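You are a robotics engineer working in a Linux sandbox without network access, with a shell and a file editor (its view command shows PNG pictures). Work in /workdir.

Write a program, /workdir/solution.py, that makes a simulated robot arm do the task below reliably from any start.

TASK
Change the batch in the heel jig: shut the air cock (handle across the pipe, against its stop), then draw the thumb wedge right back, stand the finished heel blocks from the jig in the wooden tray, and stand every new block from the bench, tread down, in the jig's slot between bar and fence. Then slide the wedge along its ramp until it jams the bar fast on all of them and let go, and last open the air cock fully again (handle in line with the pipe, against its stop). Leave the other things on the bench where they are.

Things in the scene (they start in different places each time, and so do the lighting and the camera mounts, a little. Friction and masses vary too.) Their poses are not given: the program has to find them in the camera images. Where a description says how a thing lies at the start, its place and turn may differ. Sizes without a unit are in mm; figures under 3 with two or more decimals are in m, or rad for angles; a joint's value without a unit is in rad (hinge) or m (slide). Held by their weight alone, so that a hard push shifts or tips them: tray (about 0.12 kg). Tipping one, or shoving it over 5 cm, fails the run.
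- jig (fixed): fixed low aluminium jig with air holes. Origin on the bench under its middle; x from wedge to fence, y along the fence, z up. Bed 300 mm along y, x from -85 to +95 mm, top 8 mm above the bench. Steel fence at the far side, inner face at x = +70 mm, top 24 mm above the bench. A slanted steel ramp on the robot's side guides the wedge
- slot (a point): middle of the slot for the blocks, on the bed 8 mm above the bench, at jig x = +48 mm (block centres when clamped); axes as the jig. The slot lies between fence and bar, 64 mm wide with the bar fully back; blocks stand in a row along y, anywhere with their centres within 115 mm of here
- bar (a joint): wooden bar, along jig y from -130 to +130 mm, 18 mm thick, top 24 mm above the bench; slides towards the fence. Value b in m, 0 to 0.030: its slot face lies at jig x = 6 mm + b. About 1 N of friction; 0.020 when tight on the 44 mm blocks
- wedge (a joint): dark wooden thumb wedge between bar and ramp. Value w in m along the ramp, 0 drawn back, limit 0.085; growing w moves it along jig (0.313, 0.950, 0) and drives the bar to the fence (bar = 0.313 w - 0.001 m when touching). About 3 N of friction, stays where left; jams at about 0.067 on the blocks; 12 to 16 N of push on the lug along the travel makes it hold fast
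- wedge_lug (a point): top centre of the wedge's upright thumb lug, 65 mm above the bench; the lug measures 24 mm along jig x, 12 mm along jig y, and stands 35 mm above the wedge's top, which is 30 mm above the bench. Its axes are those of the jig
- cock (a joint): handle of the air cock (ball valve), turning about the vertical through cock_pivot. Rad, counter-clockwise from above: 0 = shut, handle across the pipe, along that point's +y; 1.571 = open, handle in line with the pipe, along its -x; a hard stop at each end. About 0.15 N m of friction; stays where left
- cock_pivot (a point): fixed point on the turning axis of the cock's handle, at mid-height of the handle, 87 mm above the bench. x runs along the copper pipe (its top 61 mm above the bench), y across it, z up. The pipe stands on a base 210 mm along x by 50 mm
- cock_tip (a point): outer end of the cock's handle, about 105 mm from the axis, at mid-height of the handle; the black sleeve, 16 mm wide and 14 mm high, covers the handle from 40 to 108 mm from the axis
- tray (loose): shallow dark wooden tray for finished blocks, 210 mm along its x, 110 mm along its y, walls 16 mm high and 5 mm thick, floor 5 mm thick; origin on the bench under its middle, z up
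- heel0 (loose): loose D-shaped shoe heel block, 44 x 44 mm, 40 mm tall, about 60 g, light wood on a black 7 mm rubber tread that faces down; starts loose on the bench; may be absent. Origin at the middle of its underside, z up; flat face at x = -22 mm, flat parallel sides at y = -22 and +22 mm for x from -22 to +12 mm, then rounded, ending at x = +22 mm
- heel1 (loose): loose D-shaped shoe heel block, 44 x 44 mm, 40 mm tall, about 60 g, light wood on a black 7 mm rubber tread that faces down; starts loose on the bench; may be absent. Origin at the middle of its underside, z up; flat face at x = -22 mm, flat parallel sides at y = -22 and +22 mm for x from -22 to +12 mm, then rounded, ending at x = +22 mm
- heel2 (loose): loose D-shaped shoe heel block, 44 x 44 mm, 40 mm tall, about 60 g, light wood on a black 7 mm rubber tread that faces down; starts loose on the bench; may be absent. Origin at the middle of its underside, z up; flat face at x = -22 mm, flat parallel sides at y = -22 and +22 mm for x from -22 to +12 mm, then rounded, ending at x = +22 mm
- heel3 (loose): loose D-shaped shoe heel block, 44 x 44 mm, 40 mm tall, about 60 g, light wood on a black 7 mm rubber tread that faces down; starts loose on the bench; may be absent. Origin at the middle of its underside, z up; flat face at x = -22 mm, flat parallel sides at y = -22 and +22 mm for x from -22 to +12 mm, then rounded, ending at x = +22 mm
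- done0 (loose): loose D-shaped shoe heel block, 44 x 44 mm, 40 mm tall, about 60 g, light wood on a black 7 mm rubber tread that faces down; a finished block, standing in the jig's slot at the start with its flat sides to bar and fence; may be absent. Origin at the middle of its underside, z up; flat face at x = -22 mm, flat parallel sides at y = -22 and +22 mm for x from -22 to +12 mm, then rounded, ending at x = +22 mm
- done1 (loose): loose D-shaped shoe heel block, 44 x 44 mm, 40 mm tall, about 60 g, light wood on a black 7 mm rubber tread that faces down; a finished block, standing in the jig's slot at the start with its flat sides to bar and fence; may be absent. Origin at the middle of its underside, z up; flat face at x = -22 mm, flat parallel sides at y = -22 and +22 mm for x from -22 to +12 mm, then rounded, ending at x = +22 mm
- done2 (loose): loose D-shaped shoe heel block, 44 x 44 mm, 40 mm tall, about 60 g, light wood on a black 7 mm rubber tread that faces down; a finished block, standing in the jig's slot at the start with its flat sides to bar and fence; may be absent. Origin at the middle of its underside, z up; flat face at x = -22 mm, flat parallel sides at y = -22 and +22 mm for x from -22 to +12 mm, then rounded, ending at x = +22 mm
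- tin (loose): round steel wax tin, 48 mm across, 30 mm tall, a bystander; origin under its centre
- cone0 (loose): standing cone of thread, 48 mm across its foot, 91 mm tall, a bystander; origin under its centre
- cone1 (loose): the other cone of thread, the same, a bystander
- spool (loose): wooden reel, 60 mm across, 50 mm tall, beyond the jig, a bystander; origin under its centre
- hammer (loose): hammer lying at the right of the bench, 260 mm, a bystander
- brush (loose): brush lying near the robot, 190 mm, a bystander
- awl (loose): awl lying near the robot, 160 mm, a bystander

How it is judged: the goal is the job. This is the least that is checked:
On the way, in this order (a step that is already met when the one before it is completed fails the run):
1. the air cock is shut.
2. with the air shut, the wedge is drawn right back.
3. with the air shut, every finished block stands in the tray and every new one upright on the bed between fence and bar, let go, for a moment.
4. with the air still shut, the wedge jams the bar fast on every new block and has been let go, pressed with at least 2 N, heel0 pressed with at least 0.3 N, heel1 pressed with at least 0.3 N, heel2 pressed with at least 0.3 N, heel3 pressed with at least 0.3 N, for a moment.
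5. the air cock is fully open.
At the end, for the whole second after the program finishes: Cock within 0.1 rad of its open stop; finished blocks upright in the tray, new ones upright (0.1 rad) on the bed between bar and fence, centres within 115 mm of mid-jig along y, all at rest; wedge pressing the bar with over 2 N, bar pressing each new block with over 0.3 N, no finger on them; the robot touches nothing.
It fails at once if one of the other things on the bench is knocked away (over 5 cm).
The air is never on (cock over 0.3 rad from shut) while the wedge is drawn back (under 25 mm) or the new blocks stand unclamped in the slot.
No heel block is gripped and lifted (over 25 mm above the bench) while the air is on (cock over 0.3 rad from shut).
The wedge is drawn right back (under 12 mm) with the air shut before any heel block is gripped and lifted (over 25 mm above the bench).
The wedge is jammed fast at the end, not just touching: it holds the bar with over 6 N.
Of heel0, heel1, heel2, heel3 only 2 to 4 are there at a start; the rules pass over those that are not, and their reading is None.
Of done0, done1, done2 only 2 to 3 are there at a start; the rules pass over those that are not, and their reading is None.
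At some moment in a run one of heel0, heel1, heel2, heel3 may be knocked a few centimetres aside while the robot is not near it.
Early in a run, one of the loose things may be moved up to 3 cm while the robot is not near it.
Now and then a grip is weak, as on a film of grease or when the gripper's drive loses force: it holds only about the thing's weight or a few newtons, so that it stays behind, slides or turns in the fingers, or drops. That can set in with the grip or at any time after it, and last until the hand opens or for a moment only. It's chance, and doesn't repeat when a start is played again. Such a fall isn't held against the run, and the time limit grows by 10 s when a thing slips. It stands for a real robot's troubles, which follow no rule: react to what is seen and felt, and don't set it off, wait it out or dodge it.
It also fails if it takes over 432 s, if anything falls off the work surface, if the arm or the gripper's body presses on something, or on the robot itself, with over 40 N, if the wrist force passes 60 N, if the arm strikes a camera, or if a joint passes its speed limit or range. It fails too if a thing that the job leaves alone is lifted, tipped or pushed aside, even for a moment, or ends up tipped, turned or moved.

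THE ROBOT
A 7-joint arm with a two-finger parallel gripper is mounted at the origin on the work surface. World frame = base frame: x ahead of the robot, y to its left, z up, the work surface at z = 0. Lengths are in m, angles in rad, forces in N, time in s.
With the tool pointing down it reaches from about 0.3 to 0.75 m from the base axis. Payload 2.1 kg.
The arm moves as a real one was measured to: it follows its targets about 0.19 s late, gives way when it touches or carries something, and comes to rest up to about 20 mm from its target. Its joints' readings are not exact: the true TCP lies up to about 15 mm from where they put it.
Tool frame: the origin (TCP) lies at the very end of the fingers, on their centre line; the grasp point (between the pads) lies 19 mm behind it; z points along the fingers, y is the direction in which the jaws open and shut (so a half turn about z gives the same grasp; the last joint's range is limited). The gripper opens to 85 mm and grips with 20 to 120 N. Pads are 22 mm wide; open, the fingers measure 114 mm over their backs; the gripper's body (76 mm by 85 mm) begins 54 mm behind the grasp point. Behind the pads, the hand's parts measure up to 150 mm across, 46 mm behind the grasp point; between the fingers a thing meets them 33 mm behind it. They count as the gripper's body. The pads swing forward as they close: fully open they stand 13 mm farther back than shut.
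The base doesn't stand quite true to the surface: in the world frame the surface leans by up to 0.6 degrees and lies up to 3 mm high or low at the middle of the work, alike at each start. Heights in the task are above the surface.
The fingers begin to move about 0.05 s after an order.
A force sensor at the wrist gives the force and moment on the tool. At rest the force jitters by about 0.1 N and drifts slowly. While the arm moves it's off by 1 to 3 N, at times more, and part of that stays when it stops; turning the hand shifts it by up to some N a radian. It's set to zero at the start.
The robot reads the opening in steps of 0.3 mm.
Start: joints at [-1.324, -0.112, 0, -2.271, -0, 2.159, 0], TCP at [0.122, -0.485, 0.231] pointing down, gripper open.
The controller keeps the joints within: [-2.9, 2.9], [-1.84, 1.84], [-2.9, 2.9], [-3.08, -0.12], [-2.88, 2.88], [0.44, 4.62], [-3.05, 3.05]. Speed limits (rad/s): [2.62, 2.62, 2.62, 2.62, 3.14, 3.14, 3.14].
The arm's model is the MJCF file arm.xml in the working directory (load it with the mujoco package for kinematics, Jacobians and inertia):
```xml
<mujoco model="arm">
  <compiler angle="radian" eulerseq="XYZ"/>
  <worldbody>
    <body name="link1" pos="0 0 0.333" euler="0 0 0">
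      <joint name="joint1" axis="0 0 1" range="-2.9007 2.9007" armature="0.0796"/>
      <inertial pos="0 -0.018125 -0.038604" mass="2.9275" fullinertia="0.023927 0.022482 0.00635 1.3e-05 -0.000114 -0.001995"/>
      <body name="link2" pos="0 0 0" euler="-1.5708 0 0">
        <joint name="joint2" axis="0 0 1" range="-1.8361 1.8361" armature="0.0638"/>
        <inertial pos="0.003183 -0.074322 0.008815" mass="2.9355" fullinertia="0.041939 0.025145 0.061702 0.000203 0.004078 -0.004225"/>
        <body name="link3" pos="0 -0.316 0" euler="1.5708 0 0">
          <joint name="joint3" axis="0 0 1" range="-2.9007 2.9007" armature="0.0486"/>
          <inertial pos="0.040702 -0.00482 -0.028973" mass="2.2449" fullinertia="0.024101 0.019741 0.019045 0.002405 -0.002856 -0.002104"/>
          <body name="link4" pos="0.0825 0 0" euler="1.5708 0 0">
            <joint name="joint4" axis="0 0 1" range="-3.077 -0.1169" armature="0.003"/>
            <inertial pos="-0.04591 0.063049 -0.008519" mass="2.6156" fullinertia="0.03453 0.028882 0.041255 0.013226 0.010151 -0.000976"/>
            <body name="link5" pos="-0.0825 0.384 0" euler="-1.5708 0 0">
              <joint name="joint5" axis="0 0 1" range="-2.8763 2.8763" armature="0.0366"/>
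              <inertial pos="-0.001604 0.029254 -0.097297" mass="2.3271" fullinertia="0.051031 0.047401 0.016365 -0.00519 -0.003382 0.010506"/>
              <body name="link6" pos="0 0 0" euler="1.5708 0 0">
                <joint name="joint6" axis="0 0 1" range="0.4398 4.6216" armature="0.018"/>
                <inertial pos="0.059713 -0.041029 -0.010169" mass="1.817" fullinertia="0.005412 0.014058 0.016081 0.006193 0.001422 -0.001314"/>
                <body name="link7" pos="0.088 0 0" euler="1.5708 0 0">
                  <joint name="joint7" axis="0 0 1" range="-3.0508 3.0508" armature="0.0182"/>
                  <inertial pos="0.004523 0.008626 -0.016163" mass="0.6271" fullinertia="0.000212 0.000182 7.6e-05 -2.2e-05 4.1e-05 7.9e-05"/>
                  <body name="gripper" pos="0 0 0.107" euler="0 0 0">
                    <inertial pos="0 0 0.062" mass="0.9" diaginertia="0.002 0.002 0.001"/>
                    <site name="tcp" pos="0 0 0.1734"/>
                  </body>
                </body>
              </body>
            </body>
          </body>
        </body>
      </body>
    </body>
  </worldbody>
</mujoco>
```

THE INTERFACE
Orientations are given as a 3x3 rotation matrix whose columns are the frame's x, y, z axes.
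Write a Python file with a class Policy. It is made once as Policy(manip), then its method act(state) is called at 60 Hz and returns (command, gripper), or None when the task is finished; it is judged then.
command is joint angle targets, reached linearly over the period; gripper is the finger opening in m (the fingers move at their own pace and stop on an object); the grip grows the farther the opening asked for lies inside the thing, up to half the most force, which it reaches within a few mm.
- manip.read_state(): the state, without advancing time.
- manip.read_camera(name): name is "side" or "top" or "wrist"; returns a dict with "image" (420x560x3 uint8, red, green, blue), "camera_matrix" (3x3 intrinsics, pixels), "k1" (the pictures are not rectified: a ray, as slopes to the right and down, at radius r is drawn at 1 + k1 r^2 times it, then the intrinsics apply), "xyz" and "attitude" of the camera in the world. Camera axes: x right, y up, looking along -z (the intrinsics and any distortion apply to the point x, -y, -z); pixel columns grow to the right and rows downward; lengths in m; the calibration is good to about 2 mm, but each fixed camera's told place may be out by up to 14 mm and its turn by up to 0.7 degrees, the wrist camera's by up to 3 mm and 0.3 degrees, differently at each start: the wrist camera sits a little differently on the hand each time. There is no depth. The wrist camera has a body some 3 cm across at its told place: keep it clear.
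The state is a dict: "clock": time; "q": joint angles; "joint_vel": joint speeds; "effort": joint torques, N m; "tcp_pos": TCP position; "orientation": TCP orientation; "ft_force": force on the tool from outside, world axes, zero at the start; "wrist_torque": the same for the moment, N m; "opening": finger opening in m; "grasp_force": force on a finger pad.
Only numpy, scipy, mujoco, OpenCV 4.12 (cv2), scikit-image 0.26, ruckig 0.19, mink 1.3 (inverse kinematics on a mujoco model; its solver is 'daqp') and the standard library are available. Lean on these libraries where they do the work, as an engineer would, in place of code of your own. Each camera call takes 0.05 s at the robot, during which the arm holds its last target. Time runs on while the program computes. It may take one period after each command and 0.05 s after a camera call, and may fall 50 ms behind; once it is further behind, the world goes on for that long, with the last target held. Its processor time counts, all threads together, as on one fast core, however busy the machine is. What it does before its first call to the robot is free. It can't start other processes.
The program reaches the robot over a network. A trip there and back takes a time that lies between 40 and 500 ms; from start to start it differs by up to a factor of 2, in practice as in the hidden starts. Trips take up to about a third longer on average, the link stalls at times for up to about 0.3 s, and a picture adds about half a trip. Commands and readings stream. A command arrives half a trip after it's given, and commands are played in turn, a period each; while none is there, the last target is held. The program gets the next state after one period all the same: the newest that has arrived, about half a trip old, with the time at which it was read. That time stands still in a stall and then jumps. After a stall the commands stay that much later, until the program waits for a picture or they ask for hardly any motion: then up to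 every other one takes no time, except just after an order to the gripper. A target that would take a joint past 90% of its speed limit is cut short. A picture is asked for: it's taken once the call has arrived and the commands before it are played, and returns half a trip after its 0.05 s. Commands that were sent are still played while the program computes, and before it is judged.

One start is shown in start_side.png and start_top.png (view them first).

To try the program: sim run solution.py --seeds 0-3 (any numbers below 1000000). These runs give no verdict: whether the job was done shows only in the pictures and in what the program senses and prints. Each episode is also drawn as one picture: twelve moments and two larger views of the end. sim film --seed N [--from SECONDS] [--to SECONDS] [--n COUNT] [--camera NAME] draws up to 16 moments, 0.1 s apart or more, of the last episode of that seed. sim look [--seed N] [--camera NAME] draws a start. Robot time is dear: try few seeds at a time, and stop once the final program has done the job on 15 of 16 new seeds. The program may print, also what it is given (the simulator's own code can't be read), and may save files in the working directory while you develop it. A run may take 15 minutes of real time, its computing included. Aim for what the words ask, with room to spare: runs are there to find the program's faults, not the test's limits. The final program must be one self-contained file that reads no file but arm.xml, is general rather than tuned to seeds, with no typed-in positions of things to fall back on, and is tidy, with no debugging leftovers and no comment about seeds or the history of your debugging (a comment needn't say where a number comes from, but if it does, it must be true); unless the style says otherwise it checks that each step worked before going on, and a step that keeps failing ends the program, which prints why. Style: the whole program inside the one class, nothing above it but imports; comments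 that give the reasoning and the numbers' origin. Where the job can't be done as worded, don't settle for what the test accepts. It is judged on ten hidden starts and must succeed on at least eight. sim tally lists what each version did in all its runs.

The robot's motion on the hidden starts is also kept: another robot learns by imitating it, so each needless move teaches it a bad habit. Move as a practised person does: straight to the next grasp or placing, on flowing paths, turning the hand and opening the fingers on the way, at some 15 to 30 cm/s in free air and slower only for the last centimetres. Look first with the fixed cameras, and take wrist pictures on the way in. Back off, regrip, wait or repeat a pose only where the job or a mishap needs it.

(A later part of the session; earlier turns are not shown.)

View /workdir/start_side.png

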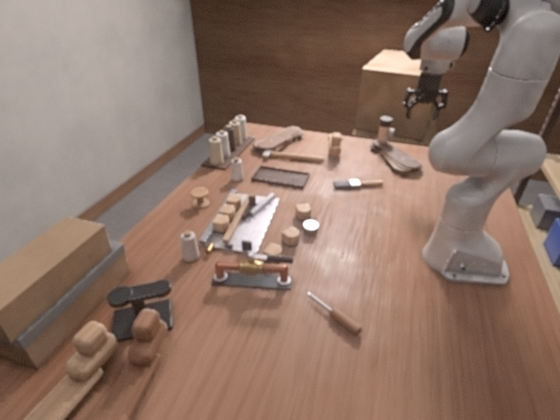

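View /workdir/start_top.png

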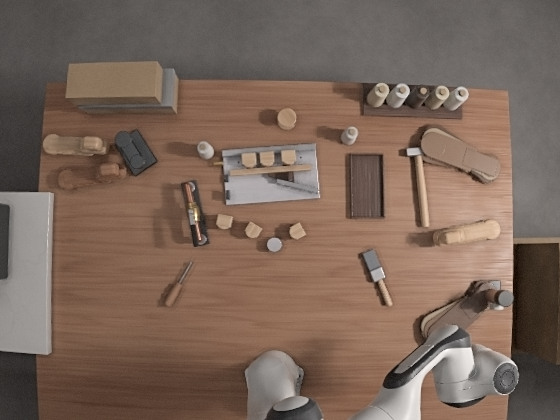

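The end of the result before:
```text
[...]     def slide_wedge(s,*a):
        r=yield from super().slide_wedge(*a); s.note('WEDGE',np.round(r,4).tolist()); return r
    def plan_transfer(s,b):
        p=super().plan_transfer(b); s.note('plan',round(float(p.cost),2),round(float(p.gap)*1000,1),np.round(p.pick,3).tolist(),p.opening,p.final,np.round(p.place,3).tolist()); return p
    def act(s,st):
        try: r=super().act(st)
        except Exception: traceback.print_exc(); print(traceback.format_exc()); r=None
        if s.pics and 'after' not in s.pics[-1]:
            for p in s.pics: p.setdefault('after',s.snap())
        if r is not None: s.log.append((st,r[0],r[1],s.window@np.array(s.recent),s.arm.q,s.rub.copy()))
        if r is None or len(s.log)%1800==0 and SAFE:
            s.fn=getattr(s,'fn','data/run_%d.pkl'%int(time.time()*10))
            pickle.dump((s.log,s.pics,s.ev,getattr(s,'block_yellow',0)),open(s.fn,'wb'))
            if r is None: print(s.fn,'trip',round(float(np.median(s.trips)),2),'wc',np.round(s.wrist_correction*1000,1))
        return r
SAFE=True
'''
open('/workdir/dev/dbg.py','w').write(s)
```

```bash
cd /workdir && sed -n 520,960p solution.py
```

```bash
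cd /workdir && sed -n 960,1440p solution.py
```

View /workdir/pics/film_9_22.png

View /workdir/pics/film_9_32.png

View /workdir/pics/film_9_6.png

```text
    def upper_half(part, pose):
        corners = part.corners[part.corners @ pose[2, :3] > 0]
        return [(SimpleNamespace(corners=corners), pose)] if len(corners) > 2 else []

    def rank_block(self, view, block, radius, attitudes, step=0.002):
        """(score, pose) for each attitude at its best place; 1 is wood and tread just as expected."""
        centre = block.pose[:3, 3]
        size = round(0.055 / step)
        plan = self.plan_view(view, centre, radius + size * step, step)
        alike = self.bodies(*(b for b in self.blocks if b is not block)) + self.woodlike_jig_parts()
        plan.seen *= 1 - plan.stencil(self.bodies(self.cock)[1:])
        wood = (2 * self.light_wood(view, plan) - 1) * (1 - 0.7 * plan.stencil(alike))
        black = 2 * plan.of(view.black) - 1
        far = np.linalg.norm(plan.points - centre, axis=-1) > radius
        ranked = []
        for attitude in attitudes:
            pose = attitude.copy()
            pose[:3, 3] = centre
            # Sides in shade take on the bench's colour, so they count for less than what faces up.
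            tread = plan.stencil(self.upper_half(self.tread, pose), size)
            body = (0.3 * plan.stencil([(self.wood, pose)], size)
                    + 0.7 * plan.stencil(self.upper_half(self.wood, pose), size)) * (1 - tread)
            score = np.where(far, -np.inf, self.match(plan, [(wood, body), (black, tread)]))
            at = np.unravel_index(score.argmax(), score.shape)
            pose[:3, 3] = plan.points[at]
            ranked.append((score[at], score[at] / (body + tread).sum(), pose))
        return [entry[1:] for entry in sorted(ranked, key=lambda entry: -entry[0])]

    def standing(self, count, start=0.0):
        return [self.frame(yaw=start + 2 * np.pi * k / count) for k in range(count)]

    def survey(self):
        """Find everything in one picture from above."""
        view = self.look_top()
        ahead = self.frame(0.5)
        self.jig = self.thing(ahead, self.jig_parts, [0.02, self.JAMMED / 2], level=0.02, seen_close=False)
        self.tray = self.thing(ahead, self.tray_parts, level=0.016, seen_close=False)
        self.cock = self.thing(ahead, self.cock_parts, [self.OPEN], level=0.06, seen_close=False)
        flat = [0.006, 0.006, 1e-5, 1e-5, 1e-5, 0.06]
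        self.spot_jig(view, 0.35, np.arange(-0.7, 0.75, 0.1))     # its fence is on the far side
        # The cock is tall, so its look depends on its place: find that first, then its exact turn.
        self.spot(view, self.cock, lambda plan: [np.clip(plan.of(view.yellow), -0.3, 0.4)],
                  lambda draw: [3 * draw(self.valve) - draw(self.pipe) - cv2.blur(draw(self.pipe), (15, 15))],
                  0.5, np.arange(-1.5, 1.6, 0.25), self.bodies(self.jig))
        self.spot_cock(view, 0.04, np.arange(0, 2 * np.pi, 0.08), step=0.003)
        self.spot_tray(view, 0.5, np.arange(-1.5, 1.6, 0.1))
        for name, thing in (("jig", self.jig), ("tray", self.tray), ("air cock", self.cock)):
            if self.fit([view], thing, flat + [1e-5] * len(thing.joints), reaches=(2, 2, 2)) < 0.2:
                raise RuntimeError(f"the top camera doesn't show the {name}")

        # Finished blocks may stand almost touching, so they are sought along the slot's middle line.
        y = np.arange(-0.14, 0.14, 0.001)
        strip = np.stack(np.broadcast_arrays(np.linspace(0.044, 0.062, 5)[:, None], y, 0.048), -1)
        wood = self.sample(1 - view.grey, self.project(view, self.apply(self.jig.pose, strip))).mean(0)
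        score = np.convolve(wood, np.hanning(48) ** 0.3 / (np.hanning(48) ** 0.3).sum(), "same")
        self.blocks = []
        while score.max() > 0.7:
            best = y[score.argmax()]
            score[np.abs(y - best) < 0.042] = 0
            self.blocks.append(self.new_block(self.apply(self.jig.pose, [0.048, best, 0]), True))
        if not self.blocks:
            raise RuntimeError("the top camera shows no finished block in the jig")
        # Tints differ from start to start; the finished blocks show today's colour of a block.
        tops = np.array([b.pose[:3, 3] + [x, y, 0.02] for b in self.blocks
                         for x, y in product((-0.007, 0, 0.007), repeat=2)])
        self.block_yellow = max(0.03, np.median(self.sample(view.yellow, self.project(view, tops[None]))))
        for block in self.blocks:
            block.pose = self.rank_block(view, block, 0.004, self.standing(4, self.heading(self.jig.pose)))[0][1]
        self.find_new_blocks(view)
        self.find_bystanders(view)
        finished = sum(b.finished for b in self.blocks)
        if not (2 <= finished <= 3 and 2 <= len(self.blocks) - finished <= 4):
            raise RuntimeError(f"saw {finished} finished and {len(self.blocks) - finished} new blocks")

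    def find_new_blocks(self, view):
        places = self.block_places(view, np.array([0.5, 0, 0.035]), 0.5, self.blocks)
        for point in [p for p in places if not self.over(self.jig, p, self.bed)][:4]:
            block = self.new_block(point, False)
            self.blocks.append(block)
            # Colour is too blurred at this range to show the turn; the outline of the lit top does.
            self.spot(view, block, lambda plan: self.slopes(plan.of(view.light), 0.15),
                      lambda draw: self.slopes(cv2.blur(draw(self.lid), (2, 2)), 1),
                      0.012, np.arange(0, 2 * np.pi, 0.13), step=0.0015)

    def find_bystanders(self, view):
        """Grey or white patches that are neither jig nor cock: the tin, the cones, parts of tools."""
        plan = self.plan_view(view, np.array([0.5, 0, 0.03]), 0.5, 0.003)
        known = cv2.dilate(plan.stencil(self.bodies(self.jig, self.cock, *self.blocks)), None, iterations=2)
        warmth = plan.of(view.warmth)
        disc = plan.stencil([(self.disc, self.frame(0.5))], 16)
        score = self.match(plan, [(self.pallor(warmth) * (1 - known), self.with_rim(disc, 3))])
        metal = np.quantile(warmth[plan.stencil([(self.bed, self.jig.pose)]) > 0], 0.25)
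        self.bystanders = []
        for point in self.peaks(plan, score * self.within_reach(plan.points, 0.06), 0.42, 0.045):
            # Cream thread with a wooden tip is warmer than the bare tin or the brush's head.
            tall = warmth[np.linalg.norm(plan.points - point, axis=-1) < 0.014].mean() > metal + 0.09
            foot = point - (point - view.pose[:3, 3]) * (0.01 if tall else 0)
            self.bystanders.append(self.thing(self.frame(*foot[:2]), [self.cone if tall else self.disc], level=0.03))

    @staticmethod
    def pallor(warmth):
        return np.clip((0.75 - warmth) / 0.25, 0, 1)

    # ------------------------------------------------------------------ wrist pictures

    def things(self):
        return [self.jig, self.tray, self.cock, *self.blocks, *self.bystanders]

    def carry_over(self, thing, before, others):
        """Move other things as a better look has moved this one: the error seen is common to them."""
        turn = self.wrap(self.heading(thing.pose) - self.heading(before))
        change = self.frame(*thing.pose[:3, 3], turn) @ self.frame(*-before[:3, 3])
        for other in others:
            other.pose = change @ other.pose
        return change

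    def locate_cock(self, view):
        cock = self.cock
        before = cock.pose.copy()
        if not cock.seen_close:
            # The open handle needn't lie quite on its stop, and mustn't be taken for the pipe's line.
            tried = []
            for angle in self.OPEN - np.array([0.02, 0.1, 0.18, 0.26]):
                cock.pose, cock.joints[0] = before, angle
                tried.append((self.spot_cock(view, 0.04, np.arange(-0.24, 0.25, 0.04), 0.003), angle, cock.pose))
            _, cock.joints[0], cock.pose = max(tried, key=lambda entry: entry[0])
        else:
            self.scan_joint(view, cock, 0, np.linspace(0, self.OPEN, 20), self.handle, view.grey)
        share = self.fit([view], cock, [0.006, 0.006, 0.006, 0.005, 0.005, 0.04, 0.1],
                         self.bodies(*self.blocks), reaches=(12, 9, 6, 4, 3, 2))
        if share < 0.3:
            cock.pose = before
            return False
        if not cock.seen_close:
            cock.seen_close = True
            # Its turn is poorly known from above, so only its shift is passed on.
            before[:3, :3] = cock.pose[:3, :3]
            change = self.carry_over(cock, before, [t for t in self.things() if t is not cock])
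            self.top_correction = change @ self.top_correction
        return True

    def locate_jig(self, view, seek_wedge=False):
        jig = self.jig
        before = jig.pose.copy()
        in_jig = [b for b in self.blocks if self.over(jig, b.pose[:3, 3], self.bed)
                  and b.pose[2, 3] < jig.pose[2, 3] + 0.05]
        if not jig.seen_close:
            self.spot_jig(view, 0.03, np.arange(-0.04, 0.05, 0.02))
            self.carry_over(jig, before, in_jig)
        blocks = self.bodies(*self.blocks)
        if seek_wedge:
            # The wedge is the one dark, red-brown thing on the bed.
            brown = np.clip(0.5 - view.light / 0.3, 0, 1) * np.clip((view.warmth - 0.15) / 0.2, 0, 1)
            self.scan_joint(view, jig, 1, np.arange(0, 0.076, 0.003), [self.wedge, self.lug], brown, blocks, self.bed)
        self.scan_joint(view, jig, 0, np.arange(0, 0.023, 0.002), [self.bar], 1 - view.grey,
                        blocks + self.bodies(jig)[-2:], self.bed)
        rough = jig.pose.copy()
        share = self.fit([view], jig, [0.004, 0.004, 0.005, 0.006, 0.006, 0.015, 0.002, 0.004],
                         self.bodies(*self.blocks), reaches=(4, 3, 2) if jig.seen_close else (9, 6, 4, 3, 2))
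        if share < 0.3:
            jig.pose = rough
            return False
        self.carry_over(jig, rough, in_jig)
        self.bar_pushed = False
        if not jig.seen_close:
            jig.seen_close = True
            rest = [t for t in self.things() if not any(t is k for k in [jig, self.cock] + in_jig)]
            self.top_correction = self.carry_over(jig, before, rest) @ self.top_correction
        return True

    def locate_tray(self, view, others):
        tray = self.tray
        before = tray.pose.copy()
        self.spot_tray(view, 0.05, np.arange(-0.3, 0.31, 0.04))
        self.spot_tray(view, 0.008, np.arange(-0.04, 0.05, 0.02), 0.0015)
        if self.fit([view], tray, [0.004, 0.004, 0.004, 0.004, 0.004, 0.03], self.bodies(*others),
                    reaches=(3, 2, 2)) < 0.25:
            tray.pose = before
            return False
        tray.seen_close = True
        return True

    def lying(self):
        """Attitudes of a fallen block: on a flat side, its flat face, its round end, or its top."""
        falls = [self.frame(roll=np.pi / 2), self.frame(pitch=-np.pi / 2), self.frame(pitch=2.0),
                 self.frame(roll=np.pi)]
        return [turn @ fall for fall in falls for turn in self.standing(18)]

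    def locate_block(self, views, block, radius):
        """Find a block near where it was thought to be, searching wider only if the fit is poor."""
        before = block.pose.copy()
        others = self.bodies(*(t for t in self.things() if t is not block))
        tilt, lift = (0.25, 0.008) if block.tumbled else (1e-5, 0.003)
        searches = [(self.standing(4, self.heading(before)), 0.015, 4), (self.standing(30), radius, 4)]
        if block.tumbled:
            searches = [searches[1], (self.lying(), radius, 5)]
        best, block_pose = 0.0, before
        for attitudes, within, count in searches:
            block.pose, starts = before, []
            for score, pose in self.rank_block(views[-1], block, within, attitudes):
                if score < 0.25 or len(starts) == count:
                    break
                if any(np.trace(pose[:3, :3].T @ start) > 2.6 for start in starts):
                    continue
                starts.append(pose[:3, :3])
                # Slide it along the line of sight until it stands on what lies beneath.
                ray = pose[:3, 3] - views[-1].pose[:3, 3]
                bottom = min(self.apply(pose, part.corners)[:, 2].min() for part in (self.wood, self.tread))
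                pose[:3, 3] += ray * (self.floor(pose[:3, 3]) - bottom) / ray[2]
                block.pose = pose
                share = self.fit(views, block, [0.004, 0.004, lift, tilt, tilt, 0.12], others, reaches=(5, 3, 2))
                if share + 0.5 * score > best:
                    best, block_pose = share + 0.5 * score, block.pose
            if best > 1.0 and not block.tumbled:
                break
        block.pose = block_pose if best > 0.7 else before
        return best > 0.7

    def locate_neighbours(self, view, block):
        """Loose things beside a block may have been moved since the first picture."""
        for other in self.blocks + self.bystanders:
            before = other.pose.copy()
            if other is block or np.linalg.norm(before[:2, 3] - block.pose[:2, 3]) > 0.13:
                continue
            if any(other is b for b in self.blocks):
                if not other.placed and not other.finished:
                    self.locate_block([view], other, 0.06)
            elif self.spot(view, other, lambda plan: [self.pallor(plan.of(view.warmth))],
                           lambda draw: [self.with_rim(draw(self.bodies(other)[0][0]), 4)], 0.04, [0],
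                           self.bodies(self.jig, self.cock, *self.blocks), step=0.002) < 0.55:
                other.pose = before

    # ------------------------------------------------------------------ the arm

    def tool_pose(self):
        pose = np.eye(4)
        pose[:3, :3], pose[:3, 3] = self.state["orientation"], self.state["tcp_pos"]
        return pose

    def tool_frame(self, hand):
        """A hand pose is x, y, z, yaw, pitch, roll; with no pitch or roll the tool points down."""
        return self.frame(*hand[:5], hand[5] + np.pi)

    def hand_pose(self, tool):
        yaw, pitch, roll = Rotation.from_matrix(tool[:3, :3]).as_euler("ZYX")
        return np.r_[tool[:3, 3], yaw, pitch, self.wrap(roll - np.pi)]

    def nearest_yaw(self, point, yaw, period, near):
        """The equivalent of a yaw that is nearest to another and within the last joint's range."""
        bearing = np.arctan2(point[1], point[0])
        options = yaw + period * np.arange(-4, 5)
        options = options[np.abs(options - bearing) < 2.75]
        return options[np.argmin(np.abs(options - near))] if len(options) else None

    def tare(self):
        """Take the present force reading, in free air, as zero.

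        The sensor's offset turns with the hand; the readings so far give its direction in the tool.
        """
        self.free_readings.append(np.c_[self.state["orientation"], self.state["ft_force"]])
        readings = np.array(self.free_readings)
        spread = (readings - readings.mean(0)).reshape(-1, 4)
        self.sensor_offset = np.linalg.solve(spread[:, :3].T @ spread[:, :3] + 0.02 * np.eye(3),
                                             spread[:, :3].T @ spread[:, 3])
        self.sensor_zero = self.state["ft_force"] - self.state["orientation"] @ self.sensor_offset

    def pushing(self):
        """The force that the tool puts on its surroundings."""
        return self.sensor_zero + self.state["orientation"] @ self.sensor_offset - self.state["ft_force"]

    def start_motion(self):
        self.arm.update(np.array(self.state["q"]))
        self.speed, self.rub = np.zeros(7), np.zeros(7)
        # A set-point is the hand pose, the finger opening, and the force the tool should exert.
        self.aim = np.r_[self.hand_pose(self.tool_pose()), 0.085, 0, 0, 0]
        self.recent = deque([self.aim.copy()] * len(self.window), len(self.window))

    def tick(self):
        """One period: the joint targets at which the springy arm follows the smoothed set-point."""
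        if self.watch and not self.watch():
            raise InterruptedError
        self.recent.append(self.aim.copy())
        point = self.window @ np.array(self.recent)
        self.tool_task.set_target(mink.SE3.from_matrix(self.tool_frame(point)))
        before = self.arm.q
        for _ in range(2):
            self.arm.integrate_inplace(mink.solve_ik(self.arm, [self.tool_task, self.elbow_task], self.DT,
                                                     "daqp", damping=1e-4, limits=self.joint_limits), self.DT)
        speed = (self.arm.q - before) / self.DT
        acceleration, self.speed = (speed - self.speed) / self.DT, speed
        # Dry friction swings round over the first 2 mrad of a joint's move.
        self.rub = np.clip(self.rub + speed * self.DT / 0.001, -1, 1)

        data = self.arm.data
        mujoco.mj_forward(self.model, data)
        gravity, inertia = data.qfrc_bias, np.zeros(7)
        mujoco.mj_mulM(self.model, data, inertia, acceleration)
        flange, tip = np.zeros((6, 7)), np.zeros((3, 7))
        mujoco.mj_jacBody(self.model, data, flange[:3], flange[3:], self.model.body("gripper").id)
        mujoco.mj_jacSite(self.model, data, tip, None, self.model.site("tcp").id)
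        torque = (self.BIAS[0] + self.BIAS[1] * gravity + inertia + tip.T @ point[7:]
                  + (self.FRICTION[0] + self.FRICTION[1] * np.abs(gravity)) * self.rub
                  + self.JOINT_DAMPER * speed + flange.T @ (self.FLANGE_DAMPER * (flange @ speed)))
        spring = np.diag(self.JOINT_SPRING) + flange.T * self.FLANGE_SPRING @ flange
        low, high = self.model.jnt_range.T
        yield np.clip(self.arm.q + np.linalg.solve(spring, torque), low + 0.02, high - 0.02), point[6]

    def glide(self, hand=None, speed=NEAR, opening=None, force=None):
        """Run the set-point straight to a new value; the next glide blends on without a stop."""
        start, end = self.aim, self.aim.copy()
        for part, value in ((slice(0, 6), hand), (6, opening), (slice(7, 10), force)):
            if value is not None:
                end[part] = value
        # The last joint also has to undo the swing of the first.
        swing = np.arctan2(end[1], end[0]) - np.arctan2(start[1], start[0])
        turn = max(abs(end[3] - start[3] - swing), 2 * np.abs(end[4:6] - start[4:6]).max())
        duration = max(np.linalg.norm(end[:3] - start[:3]) / speed, turn / self.TURN_RATE)
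        for self.aim in np.linspace(start, end, max(1, round(duration / self.DT)) + 1)[1:]:
            yield from self.tick()

    def raised(self, hand, height):
        return np.r_[hand[:2], hand[2] + height, hand[3:6]]

    def arrive(self):
        """Let the smoothing run out."""
        while np.abs(self.recent[3] - self.aim).max() > 1e-9:
            yield from self.tick()

    def await_answer(self, done, patience):
        """Hold until readings from after the last command have come back and satisfy done()."""
        due = self.state["clock"] + np.median(self.trips) + 0.08
        good = 0
        while good < 3 and self.state["clock"] < due + patience:
            clock = self.state["clock"]
            yield from self.tick()
            if self.state["clock"] > max(clock, due):
                good = good + 1 if done() else 0

    def settle(self):
        yield from self.arrive()
        yield from self.await_answer(lambda: np.abs(self.state["joint_vel"]).max() < 0.03, 1.0)

    def order_fingers(self, opening):
        for point in (self.aim, *self.recent):
            point[6] = opening

    def holds(self, width):
        return abs(self.state["opening"] - width) < 0.004

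    def firm(self):
        """A sound grip reads 60 N."""
        return self.state["grasp_force"] > 40

    def grip(self, width):
        """Close on a thing; report whether something of that width is now held firmly."""
        yield from self.arrive()
        self.order_fingers(width - 0.012)
        yield from self.await_answer(lambda: self.holds(width) and self.firm(), 0.7)
        return self.holds(width) and self.firm()

    def let_go(self, opening, way_out):
        """Take the load off, or the springy arm would lunge as the fingers open; then open them."""
        self.watch = None
        if self.aim[7:].any():
            self.aim = np.r_[self.state["tcp_pos"], self.aim[3:7], 0, 0, 0]
            for _ in range(20):
                yield from self.tick()
        self.order_fingers(opening)
        for _ in range(5):
            yield from self.tick()
        # The next move is planned while the hand still stands, and then begins with this one.
        self.way_out = self.aim[:6] + np.r_[way_out, 0, 0, 0]

    def withdraw(self):
        if self.way_out is not None:
            hand, self.way_out = self.way_out, None
            yield from self.glide(hand)

    def press(self, direction, force, least):
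        """Lean on something until it pushes back with the least force; return the force felt."""
        yield from self.glide(force=direction * force)
        for _ in range(4):
            yield from self.settle()
            felt = self.pushing() @ direction
            if felt >= least:
                break
            # The arm gives about 2 mm to the newton.
            yield from self.glide(self.aim[:6] + np.r_[direction, 0, 0, 0] * 0.002 * (force - felt), self.SLOW)
        return felt

    # ------------------------------------------------------------------ keeping clear

    def obstacles(self, without=None):
        return np.vstack([self.apply(pose, part.points)
                          for part, pose in self.bodies(*(t for t in self.things() if t is not without))])

    def clearance(self, points, hand, opening, grasp=None):
        """A lower bound on the distance to the points from the hand and the block in its grasp."""
        held = [] if grasp is None else [(self.wood, grasp), (self.tread, grasp)]
        tool = self.tool_frame(hand)
        local = (points[np.linalg.norm(points - tool[:3, 3], axis=1) < 0.2] - tool[:3, 3]) @ tool[:3, :3]
        gap = 1.0
        for part, at in [(part, np.eye(4)) for part in self.hand_parts(opening)] + held:
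            inside = (local - at[:3, 3]) @ at[:3, :3]
            gap = (inside @ part.planes[:, :3].T + part.planes[:, 3]).max(1).min(initial=gap)
        return gap

    def safe_height(self, points, hand, carrying):
        """Height of the TCP that passes 2 cm above all things that are near in plan."""
        lean = np.abs(np.sin(hand[4:6])).max()
        # Underside of the hand, any way round, against distance from its axis; 25 mm are added to
        # that distance for things that have been nudged and for the rounding of corners.
        distance = np.linalg.norm(points[:, :2] - hand[:2], axis=1) - 0.025 - 0.07 * lean
        lowest = -0.025 if carrying else 0.0
        underside = np.interp(distance, [0.032, 0.04, 0.055, 0.06, 0.08, 0.11], [lowest, 0, 0, 0.04, 0.055, 0.2])
        # Tools that lie flat aren't looked for; they are taken to be 3 cm high, anywhere.
        return 0.02 + max((points[:, 2] - underside).max(), self.floor(hand[:3]) + 0.03 - lowest) + 0.01 * lean

    def travel(self, hand, opening=None, carrying=None):
        """Go to a pose, or as low above it as is safe, along the tightest arc that clears everything."""
        points = self.obstacles(carrying)
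        points = points[points[:, 2] > 0.025]
        yield from self.withdraw()
        length = np.linalg.norm(hand[:2] - self.aim[:2])
        route = np.linspace(self.aim[:6], hand, 2 + int(length / 0.025))
        route[:, 2] = np.maximum([self.safe_height(points, p, carrying is not None) for p in route], route[:, 2])
        # Pull the profile taut: no dips between one obstacle and the next.
        corners = [0]
        while corners[-1] < len(route) - 1:
            rise = route[corners[-1] + 1:, 2] - route[corners[-1], 2]
            slope = rise / np.arange(1, len(rise) + 1)
            corners.append(corners[-1] + 1 + np.flatnonzero(slope > slope.max() - 1e-6)[-1])
        route[:, 2] = np.interp(np.arange(len(route)), corners, route[corners, 2])
        # One's own column and the neighbourhood of the base are avoided by bowing the path outwards.
        radius = np.linalg.norm(route[:, :2], axis=1)
        route[1:-1, :2] *= np.maximum(1, 0.33 / radius[1:-1, None])
        openings = np.linspace(self.aim[6], self.aim[6] if opening is None else opening, len(route))
        for k, (point, width) in enumerate(zip(route, openings)):
            if k or point[2] > self.aim[2]:
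                yield from self.glide(point, self.FAST, width)
```

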